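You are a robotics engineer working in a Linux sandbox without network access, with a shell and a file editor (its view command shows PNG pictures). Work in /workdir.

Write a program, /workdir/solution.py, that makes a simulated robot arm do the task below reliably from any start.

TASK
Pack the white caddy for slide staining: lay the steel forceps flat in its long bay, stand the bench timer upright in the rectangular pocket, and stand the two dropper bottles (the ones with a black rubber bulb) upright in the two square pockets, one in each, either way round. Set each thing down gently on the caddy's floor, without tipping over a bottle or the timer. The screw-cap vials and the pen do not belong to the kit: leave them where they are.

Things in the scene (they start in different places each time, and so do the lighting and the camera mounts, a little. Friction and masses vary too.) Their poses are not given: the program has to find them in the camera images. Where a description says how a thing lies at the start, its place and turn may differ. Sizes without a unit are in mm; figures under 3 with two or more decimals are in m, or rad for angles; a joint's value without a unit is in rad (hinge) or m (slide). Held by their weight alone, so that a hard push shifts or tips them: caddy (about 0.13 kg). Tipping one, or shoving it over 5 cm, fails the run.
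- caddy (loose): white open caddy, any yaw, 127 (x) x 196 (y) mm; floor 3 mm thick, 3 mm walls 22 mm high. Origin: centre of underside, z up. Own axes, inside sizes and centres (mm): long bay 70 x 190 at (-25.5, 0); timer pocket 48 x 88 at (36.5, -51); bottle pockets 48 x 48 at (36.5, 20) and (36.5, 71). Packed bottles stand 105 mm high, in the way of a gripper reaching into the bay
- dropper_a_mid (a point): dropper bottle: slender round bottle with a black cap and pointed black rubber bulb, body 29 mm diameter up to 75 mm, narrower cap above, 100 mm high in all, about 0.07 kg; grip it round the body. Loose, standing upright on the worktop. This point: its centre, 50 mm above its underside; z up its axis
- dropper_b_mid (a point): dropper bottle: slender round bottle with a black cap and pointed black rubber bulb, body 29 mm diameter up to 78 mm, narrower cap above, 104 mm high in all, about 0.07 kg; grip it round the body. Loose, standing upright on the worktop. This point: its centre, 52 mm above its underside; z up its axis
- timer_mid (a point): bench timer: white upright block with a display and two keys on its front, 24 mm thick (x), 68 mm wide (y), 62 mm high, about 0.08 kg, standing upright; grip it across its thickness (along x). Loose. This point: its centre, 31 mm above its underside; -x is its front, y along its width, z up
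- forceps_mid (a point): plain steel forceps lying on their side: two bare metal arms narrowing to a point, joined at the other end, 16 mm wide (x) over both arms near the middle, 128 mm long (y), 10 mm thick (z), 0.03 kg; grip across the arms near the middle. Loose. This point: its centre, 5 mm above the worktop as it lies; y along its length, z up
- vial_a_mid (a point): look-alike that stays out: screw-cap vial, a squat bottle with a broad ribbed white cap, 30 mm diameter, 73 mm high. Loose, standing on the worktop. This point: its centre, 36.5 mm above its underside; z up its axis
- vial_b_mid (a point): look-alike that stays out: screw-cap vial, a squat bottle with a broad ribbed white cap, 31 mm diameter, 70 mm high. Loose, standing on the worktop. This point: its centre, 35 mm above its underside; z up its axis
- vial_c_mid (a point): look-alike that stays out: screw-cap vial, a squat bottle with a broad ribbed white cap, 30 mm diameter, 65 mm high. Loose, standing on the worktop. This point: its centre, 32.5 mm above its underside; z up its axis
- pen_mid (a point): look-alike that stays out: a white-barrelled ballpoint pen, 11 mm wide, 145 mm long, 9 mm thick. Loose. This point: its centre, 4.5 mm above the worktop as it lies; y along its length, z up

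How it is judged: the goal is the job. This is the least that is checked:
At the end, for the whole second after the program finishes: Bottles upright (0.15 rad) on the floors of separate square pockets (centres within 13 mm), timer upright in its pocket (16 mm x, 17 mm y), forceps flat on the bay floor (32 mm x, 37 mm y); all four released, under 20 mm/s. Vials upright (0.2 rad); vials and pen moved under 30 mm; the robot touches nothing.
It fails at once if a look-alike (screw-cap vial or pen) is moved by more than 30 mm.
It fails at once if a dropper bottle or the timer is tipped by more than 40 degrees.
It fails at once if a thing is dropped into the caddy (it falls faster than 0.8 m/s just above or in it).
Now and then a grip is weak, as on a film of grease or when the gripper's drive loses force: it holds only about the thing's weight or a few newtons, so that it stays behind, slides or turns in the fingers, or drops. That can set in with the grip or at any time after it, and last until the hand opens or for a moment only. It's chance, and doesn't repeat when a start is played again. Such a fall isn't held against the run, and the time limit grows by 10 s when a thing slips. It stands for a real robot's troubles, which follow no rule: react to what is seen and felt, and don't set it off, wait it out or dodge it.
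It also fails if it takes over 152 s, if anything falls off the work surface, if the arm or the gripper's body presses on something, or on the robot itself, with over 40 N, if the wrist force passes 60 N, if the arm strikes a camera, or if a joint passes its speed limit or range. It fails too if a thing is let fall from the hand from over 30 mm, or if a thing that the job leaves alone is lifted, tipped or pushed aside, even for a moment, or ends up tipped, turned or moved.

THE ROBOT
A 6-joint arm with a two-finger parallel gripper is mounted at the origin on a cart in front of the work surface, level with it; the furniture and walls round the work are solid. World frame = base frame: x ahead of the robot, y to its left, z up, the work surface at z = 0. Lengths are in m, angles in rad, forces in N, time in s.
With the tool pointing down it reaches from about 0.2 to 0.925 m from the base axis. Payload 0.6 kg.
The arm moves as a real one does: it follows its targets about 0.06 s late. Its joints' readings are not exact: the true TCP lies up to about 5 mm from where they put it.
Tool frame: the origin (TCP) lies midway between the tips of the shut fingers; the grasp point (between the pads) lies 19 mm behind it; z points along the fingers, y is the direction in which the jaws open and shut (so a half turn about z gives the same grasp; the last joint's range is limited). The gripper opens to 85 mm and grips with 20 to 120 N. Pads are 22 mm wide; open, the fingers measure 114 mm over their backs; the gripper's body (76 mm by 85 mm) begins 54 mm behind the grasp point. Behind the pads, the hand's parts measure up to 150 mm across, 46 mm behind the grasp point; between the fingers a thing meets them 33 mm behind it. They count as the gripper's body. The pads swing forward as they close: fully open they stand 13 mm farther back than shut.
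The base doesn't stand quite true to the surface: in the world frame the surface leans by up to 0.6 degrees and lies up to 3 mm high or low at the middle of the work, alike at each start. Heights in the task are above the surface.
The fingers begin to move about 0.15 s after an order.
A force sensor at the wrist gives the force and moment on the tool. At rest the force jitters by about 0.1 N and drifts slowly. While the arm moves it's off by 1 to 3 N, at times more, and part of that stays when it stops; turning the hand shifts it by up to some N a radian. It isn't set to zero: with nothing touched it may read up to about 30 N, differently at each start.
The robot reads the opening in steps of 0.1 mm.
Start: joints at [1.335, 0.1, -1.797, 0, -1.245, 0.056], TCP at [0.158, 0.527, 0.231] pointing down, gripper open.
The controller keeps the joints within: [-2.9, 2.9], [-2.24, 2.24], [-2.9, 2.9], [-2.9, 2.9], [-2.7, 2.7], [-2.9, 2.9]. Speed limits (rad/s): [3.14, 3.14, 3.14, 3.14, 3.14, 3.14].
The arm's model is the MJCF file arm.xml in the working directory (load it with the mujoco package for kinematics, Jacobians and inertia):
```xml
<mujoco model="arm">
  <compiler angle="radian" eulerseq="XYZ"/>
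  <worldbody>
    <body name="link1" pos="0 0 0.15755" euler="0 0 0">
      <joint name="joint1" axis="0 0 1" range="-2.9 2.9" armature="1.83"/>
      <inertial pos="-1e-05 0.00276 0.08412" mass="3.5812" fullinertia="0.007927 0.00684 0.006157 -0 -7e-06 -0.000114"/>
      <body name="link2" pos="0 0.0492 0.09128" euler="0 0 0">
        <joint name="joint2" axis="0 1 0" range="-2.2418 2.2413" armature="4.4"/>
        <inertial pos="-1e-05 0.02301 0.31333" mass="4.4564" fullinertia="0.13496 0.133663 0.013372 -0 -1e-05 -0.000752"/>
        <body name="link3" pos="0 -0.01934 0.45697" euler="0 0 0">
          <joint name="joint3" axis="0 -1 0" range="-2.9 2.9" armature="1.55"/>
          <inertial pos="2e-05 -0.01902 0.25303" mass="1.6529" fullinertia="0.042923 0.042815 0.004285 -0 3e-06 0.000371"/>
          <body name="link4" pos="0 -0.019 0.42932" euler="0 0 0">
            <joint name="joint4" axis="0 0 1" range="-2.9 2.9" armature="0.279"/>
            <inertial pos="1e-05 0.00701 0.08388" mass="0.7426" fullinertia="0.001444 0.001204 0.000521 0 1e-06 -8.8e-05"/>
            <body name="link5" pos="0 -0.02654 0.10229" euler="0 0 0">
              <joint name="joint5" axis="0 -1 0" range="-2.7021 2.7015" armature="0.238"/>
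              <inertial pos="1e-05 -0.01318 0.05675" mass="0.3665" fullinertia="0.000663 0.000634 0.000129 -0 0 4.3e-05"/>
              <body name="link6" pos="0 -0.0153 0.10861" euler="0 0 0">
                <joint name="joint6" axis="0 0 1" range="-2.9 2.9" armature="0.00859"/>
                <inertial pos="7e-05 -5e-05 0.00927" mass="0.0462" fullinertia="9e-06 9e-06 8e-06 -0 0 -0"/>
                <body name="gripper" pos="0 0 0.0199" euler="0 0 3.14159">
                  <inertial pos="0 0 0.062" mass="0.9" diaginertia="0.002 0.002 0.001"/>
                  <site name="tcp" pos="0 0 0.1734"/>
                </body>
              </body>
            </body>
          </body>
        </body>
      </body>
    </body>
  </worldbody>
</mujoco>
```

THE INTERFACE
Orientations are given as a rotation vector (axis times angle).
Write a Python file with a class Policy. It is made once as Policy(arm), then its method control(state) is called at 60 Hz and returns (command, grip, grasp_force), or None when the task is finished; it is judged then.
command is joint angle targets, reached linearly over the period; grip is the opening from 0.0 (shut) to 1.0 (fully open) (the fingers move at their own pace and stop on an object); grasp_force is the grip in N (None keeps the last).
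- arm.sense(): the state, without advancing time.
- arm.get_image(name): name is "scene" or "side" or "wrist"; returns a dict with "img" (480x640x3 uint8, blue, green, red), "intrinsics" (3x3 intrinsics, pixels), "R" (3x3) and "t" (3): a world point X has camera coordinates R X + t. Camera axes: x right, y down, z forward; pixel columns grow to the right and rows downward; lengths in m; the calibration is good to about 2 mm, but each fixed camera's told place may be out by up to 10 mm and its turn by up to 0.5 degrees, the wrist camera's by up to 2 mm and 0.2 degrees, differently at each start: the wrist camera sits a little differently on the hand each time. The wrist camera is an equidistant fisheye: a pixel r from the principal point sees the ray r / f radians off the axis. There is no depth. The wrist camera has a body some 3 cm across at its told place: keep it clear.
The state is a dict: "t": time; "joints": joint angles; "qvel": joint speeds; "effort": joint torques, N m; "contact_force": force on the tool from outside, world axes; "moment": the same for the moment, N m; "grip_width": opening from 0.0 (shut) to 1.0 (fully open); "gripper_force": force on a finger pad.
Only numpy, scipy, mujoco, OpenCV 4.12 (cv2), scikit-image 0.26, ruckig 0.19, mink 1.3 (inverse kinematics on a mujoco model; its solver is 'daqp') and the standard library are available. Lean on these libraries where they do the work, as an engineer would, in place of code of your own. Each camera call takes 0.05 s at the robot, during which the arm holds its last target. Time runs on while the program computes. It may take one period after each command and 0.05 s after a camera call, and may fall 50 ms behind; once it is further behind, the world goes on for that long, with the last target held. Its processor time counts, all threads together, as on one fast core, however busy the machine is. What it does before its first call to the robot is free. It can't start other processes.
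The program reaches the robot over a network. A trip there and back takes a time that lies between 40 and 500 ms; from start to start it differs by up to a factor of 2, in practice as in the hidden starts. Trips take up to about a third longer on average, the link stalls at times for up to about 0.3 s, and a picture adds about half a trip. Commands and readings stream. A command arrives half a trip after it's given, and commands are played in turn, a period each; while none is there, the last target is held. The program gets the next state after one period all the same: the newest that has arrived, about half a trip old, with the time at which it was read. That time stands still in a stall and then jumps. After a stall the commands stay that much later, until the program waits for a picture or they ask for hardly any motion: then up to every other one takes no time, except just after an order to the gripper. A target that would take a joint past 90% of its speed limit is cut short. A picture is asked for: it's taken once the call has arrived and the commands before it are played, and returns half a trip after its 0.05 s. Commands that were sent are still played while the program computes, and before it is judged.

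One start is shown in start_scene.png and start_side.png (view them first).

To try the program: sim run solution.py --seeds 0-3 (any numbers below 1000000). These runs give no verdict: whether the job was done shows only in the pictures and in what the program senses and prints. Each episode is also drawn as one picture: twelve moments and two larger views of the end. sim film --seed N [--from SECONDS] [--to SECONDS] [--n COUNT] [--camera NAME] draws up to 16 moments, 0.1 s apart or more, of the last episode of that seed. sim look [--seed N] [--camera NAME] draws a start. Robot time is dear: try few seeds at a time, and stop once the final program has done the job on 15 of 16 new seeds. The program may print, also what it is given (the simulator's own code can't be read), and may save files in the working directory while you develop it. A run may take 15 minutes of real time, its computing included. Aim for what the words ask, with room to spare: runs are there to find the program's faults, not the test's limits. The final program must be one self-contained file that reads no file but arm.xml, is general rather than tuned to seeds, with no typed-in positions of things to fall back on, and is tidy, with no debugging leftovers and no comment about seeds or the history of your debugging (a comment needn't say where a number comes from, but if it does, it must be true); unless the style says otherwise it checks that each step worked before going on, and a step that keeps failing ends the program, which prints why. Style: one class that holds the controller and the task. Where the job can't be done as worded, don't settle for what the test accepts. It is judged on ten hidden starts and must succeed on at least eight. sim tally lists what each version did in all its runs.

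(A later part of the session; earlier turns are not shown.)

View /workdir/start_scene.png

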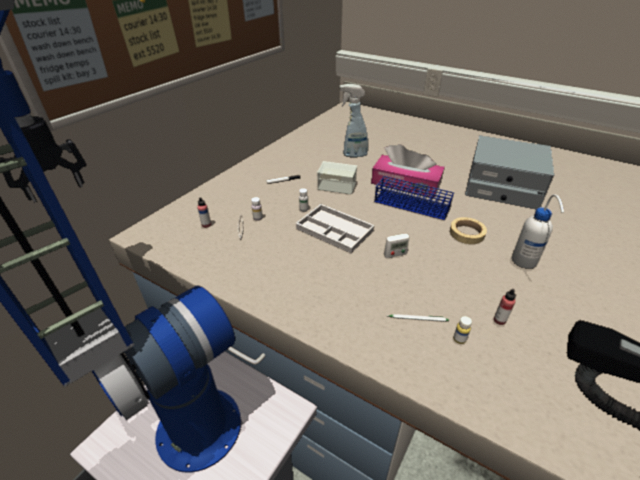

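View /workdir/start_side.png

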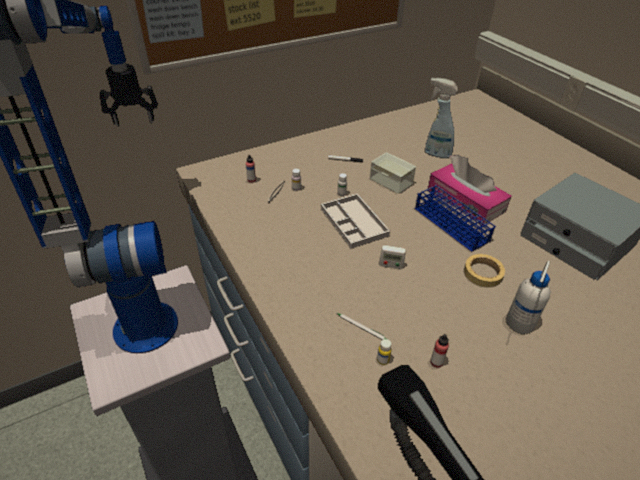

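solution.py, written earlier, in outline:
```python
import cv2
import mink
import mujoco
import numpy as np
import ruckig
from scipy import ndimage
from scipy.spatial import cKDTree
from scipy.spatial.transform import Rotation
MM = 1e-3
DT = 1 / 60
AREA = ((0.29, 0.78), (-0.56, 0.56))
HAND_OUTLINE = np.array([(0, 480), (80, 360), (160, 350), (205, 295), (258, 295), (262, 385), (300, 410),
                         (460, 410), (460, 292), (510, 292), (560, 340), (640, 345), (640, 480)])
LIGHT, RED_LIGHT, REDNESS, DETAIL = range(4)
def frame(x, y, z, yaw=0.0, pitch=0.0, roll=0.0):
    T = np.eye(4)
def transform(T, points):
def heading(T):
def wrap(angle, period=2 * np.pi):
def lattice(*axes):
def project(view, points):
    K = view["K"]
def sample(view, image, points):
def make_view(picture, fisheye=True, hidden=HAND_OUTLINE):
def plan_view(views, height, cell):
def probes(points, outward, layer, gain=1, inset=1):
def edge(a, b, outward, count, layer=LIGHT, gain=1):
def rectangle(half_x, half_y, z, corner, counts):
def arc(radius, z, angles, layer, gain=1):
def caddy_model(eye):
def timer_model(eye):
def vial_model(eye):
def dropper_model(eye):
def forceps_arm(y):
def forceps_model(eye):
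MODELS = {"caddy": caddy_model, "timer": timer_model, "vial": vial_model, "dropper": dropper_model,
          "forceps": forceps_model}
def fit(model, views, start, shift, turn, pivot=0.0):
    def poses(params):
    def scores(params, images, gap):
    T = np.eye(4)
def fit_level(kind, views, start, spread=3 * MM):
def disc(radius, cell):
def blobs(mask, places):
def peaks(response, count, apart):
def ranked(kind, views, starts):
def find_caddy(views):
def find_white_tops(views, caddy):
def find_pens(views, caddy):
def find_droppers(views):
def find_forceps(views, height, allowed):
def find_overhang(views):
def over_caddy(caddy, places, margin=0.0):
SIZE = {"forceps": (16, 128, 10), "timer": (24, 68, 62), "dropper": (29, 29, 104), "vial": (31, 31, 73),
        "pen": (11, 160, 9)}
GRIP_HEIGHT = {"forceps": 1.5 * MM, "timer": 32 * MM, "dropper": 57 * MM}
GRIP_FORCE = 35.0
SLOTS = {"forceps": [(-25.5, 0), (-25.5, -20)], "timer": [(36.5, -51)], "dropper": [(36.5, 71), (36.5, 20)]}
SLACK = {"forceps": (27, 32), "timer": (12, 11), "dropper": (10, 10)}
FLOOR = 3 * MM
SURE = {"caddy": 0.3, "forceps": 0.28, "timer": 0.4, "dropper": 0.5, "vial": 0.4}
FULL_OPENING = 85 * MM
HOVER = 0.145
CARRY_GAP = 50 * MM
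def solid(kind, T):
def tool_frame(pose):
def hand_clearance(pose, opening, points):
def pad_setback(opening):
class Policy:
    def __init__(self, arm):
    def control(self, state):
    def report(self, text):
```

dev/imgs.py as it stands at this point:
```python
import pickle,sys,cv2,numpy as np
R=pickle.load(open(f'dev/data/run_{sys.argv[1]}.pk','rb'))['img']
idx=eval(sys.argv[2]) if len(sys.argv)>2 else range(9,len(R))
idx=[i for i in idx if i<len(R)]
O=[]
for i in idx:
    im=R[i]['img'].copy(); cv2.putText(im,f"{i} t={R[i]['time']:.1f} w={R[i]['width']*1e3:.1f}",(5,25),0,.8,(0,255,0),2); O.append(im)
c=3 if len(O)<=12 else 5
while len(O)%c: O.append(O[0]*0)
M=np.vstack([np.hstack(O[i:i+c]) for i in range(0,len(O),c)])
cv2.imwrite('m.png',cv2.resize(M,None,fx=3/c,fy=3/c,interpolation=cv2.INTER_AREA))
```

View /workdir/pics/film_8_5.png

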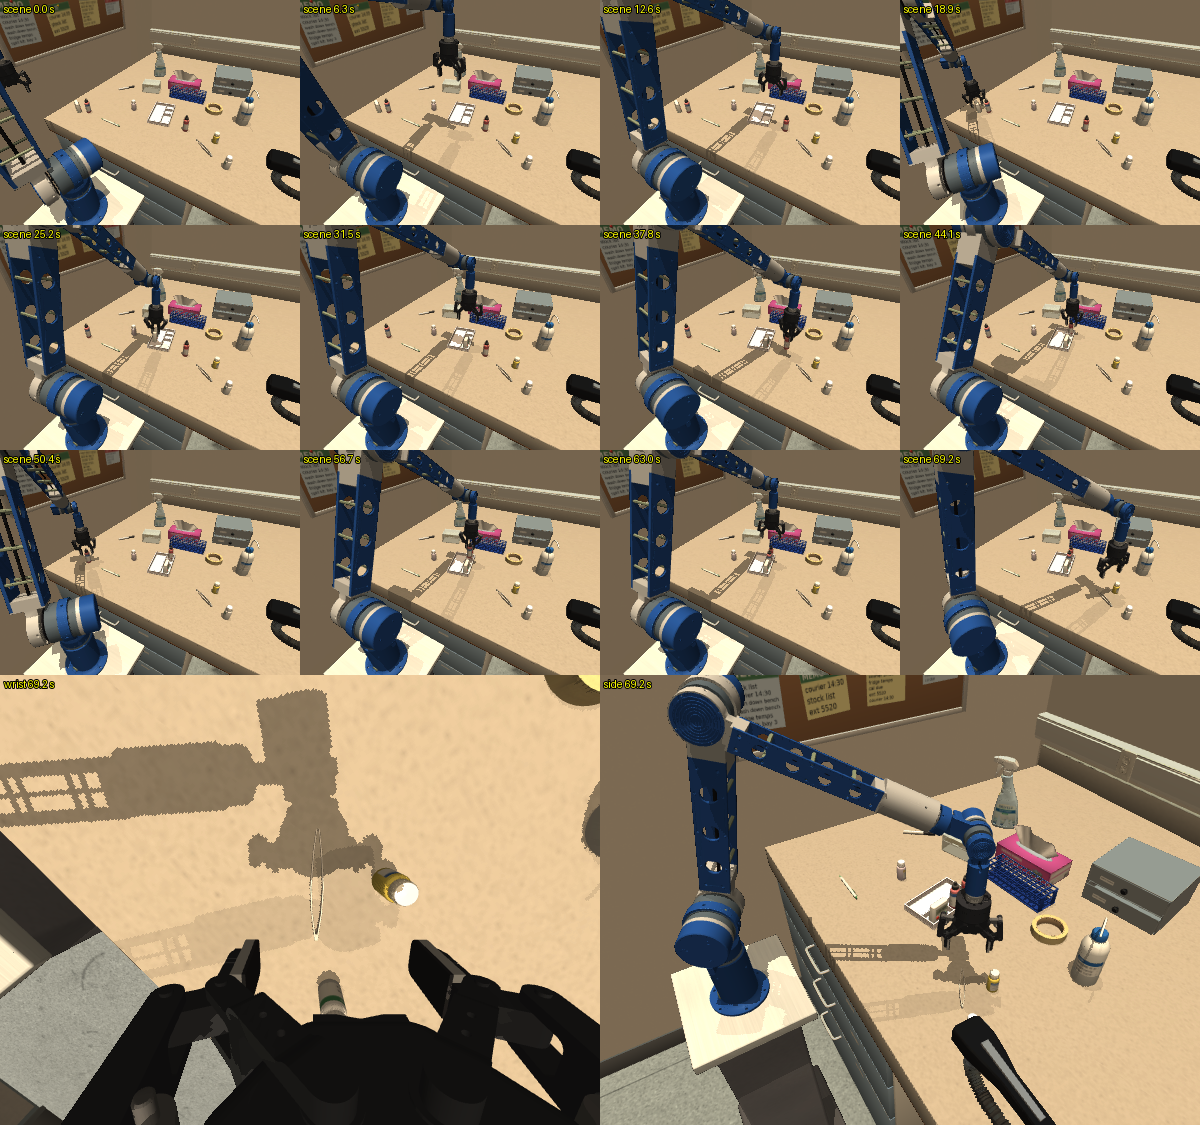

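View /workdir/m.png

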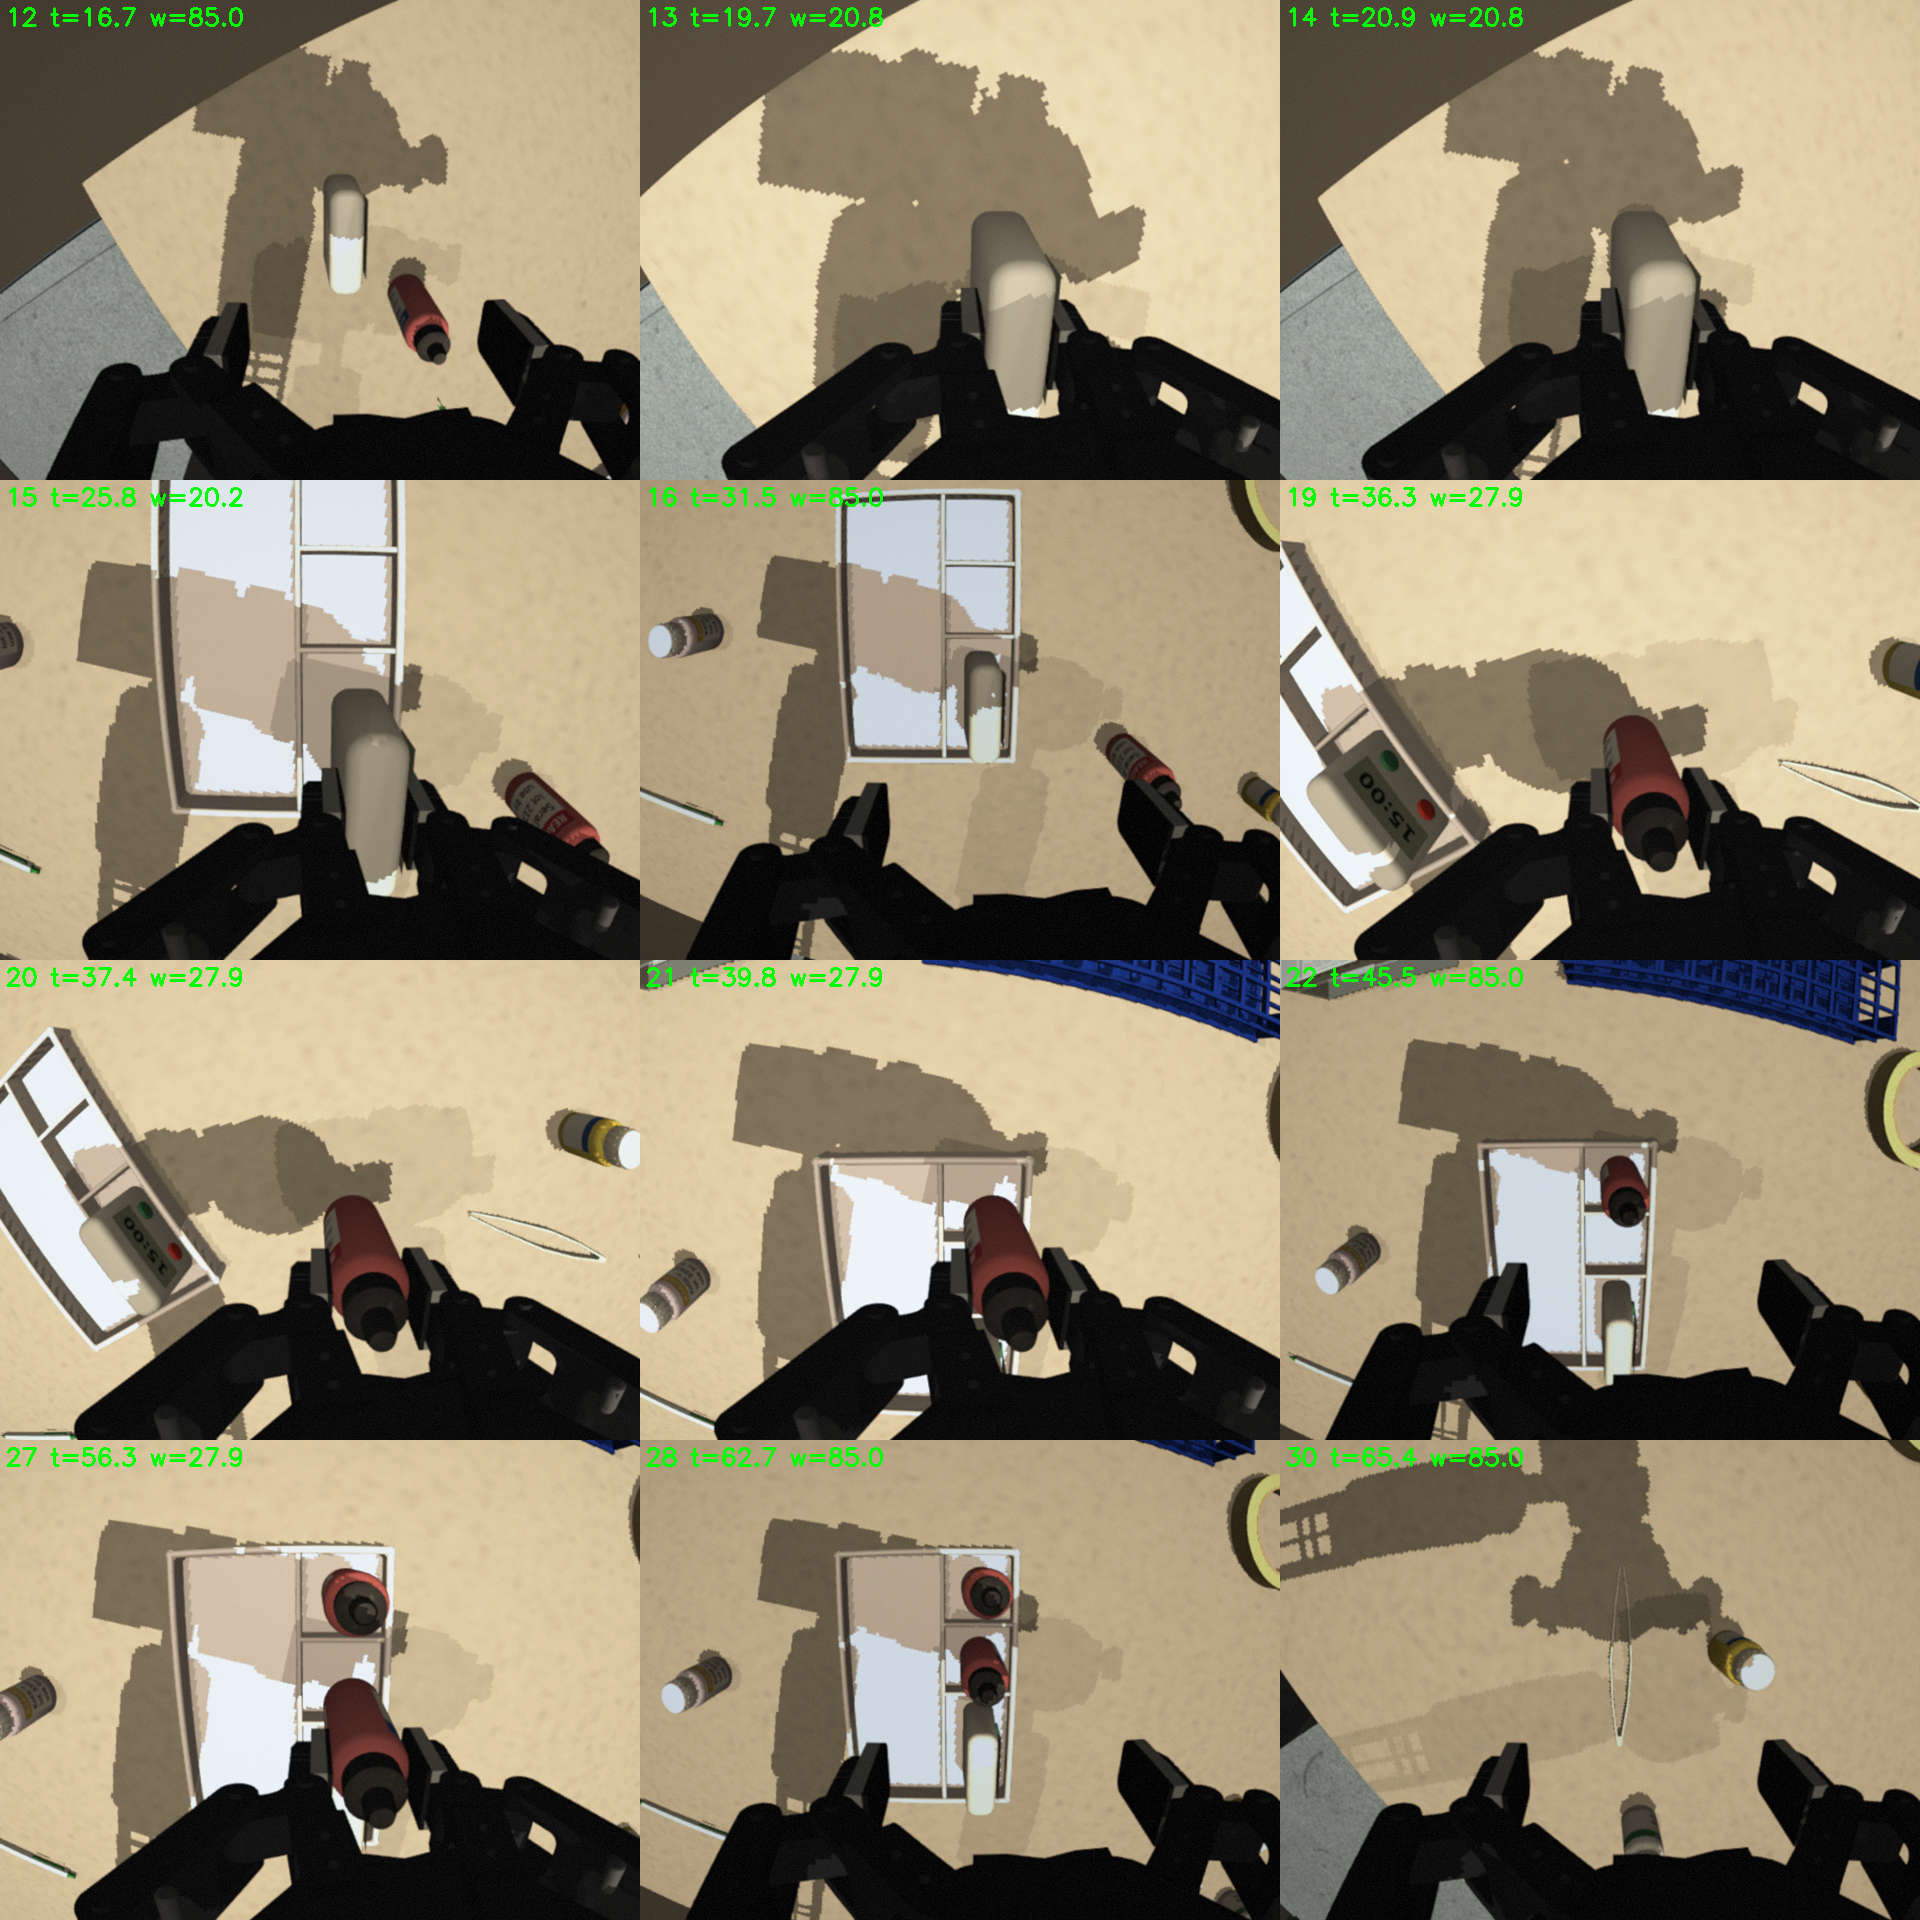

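```bash
cd /workdir; cat > dev/plot.py <<'E'
import pickle,sys,cv2,numpy as np
L=np.array(pickle.load(open(f'dev/data/run_{sys.argv[1]}.pk','rb'))['log'])
t0,t1=(float(sys.argv[2]),float(sys.argv[3])) if len(sys.argv)>2 else (0,L[-1,0])
L=L[(L[:,0]>=t0)&(L[:,0]<=t1)]; W=1800;H=200; O=[]
for name,y in [('z',L[:,3]*1e3),('width',L[:,7]*1e3),('gf',L[:,8]),('fx',L[:,9]),('fy',L[:,10]),('fz',L[:,11])]:
    im=np.full((H,W,3),255,'u1'); lo,hi=y.min(),y.max()+1e-6
    st=max(1,int((t1-t0)/25))
    for t in range(int(t0)+1,int(t1)+1,st): x=int((t-t0)/(t1-t0)*W); cv2.line(im,(x,0),(x,H),(220,220,220)); cv2.putText(im,str(t),(x,H-3),0,.4,(0,0,0))
    cv2.polylines(im,[np.int32(np.c_[(L[:,0]-t0)/(t1-t0)*W,H-12-(y-lo)/(hi-lo)*(H-24)])],False,(200,0,0))
    cv2.putText(im,f'{name} {lo:.1f}..{hi:.1f}',(5,20),0,.6,(0,0,200),2); O.append(im)
cv2.imwrite('m.png',np.vstack(O))
E
python dev/plot.py 0 18 46; python - <<'E'
import sys; sys.path.insert(0,'/workdir')
from solution import *
import pickle
R=pickle.load(open('dev/data/run_0.pk','rb'))['img'];O=[]
for i in (12,19):
    p=R[i]; v=make_view(p); T=tool_frame(p['pose']); w=p['width']*1e3; sb=pad_setback(p['width'])*1e3; im=cv2.resize(p['img'],None,fx=1.5,fy=1.5); im=np.uint8(255*(im/255)**.5)
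    for s in(-1,1):
      for x in (13,-13):
        P=np.array([(x*11/13,s*(w/2+14.5),-sb),(x*11/13,s*(w/2+15),-34-sb),(x,s*(w/2+33),-48-sb),(x,s*(65+w/12),-90),(x,s*(65+w/12),-110)])*MM
        u,q=project(v,transform(T,P)); cv2.polylines(im,[np.int32(np.c_[u,q]*1.5)],False,(0,255,0) if x>0 else (0,0,255),1)
    O.append(im)
cv2.imwrite('m2.png',np.hstack(O))
E
```

View /workdir/m.png

View /workdir/m2.png

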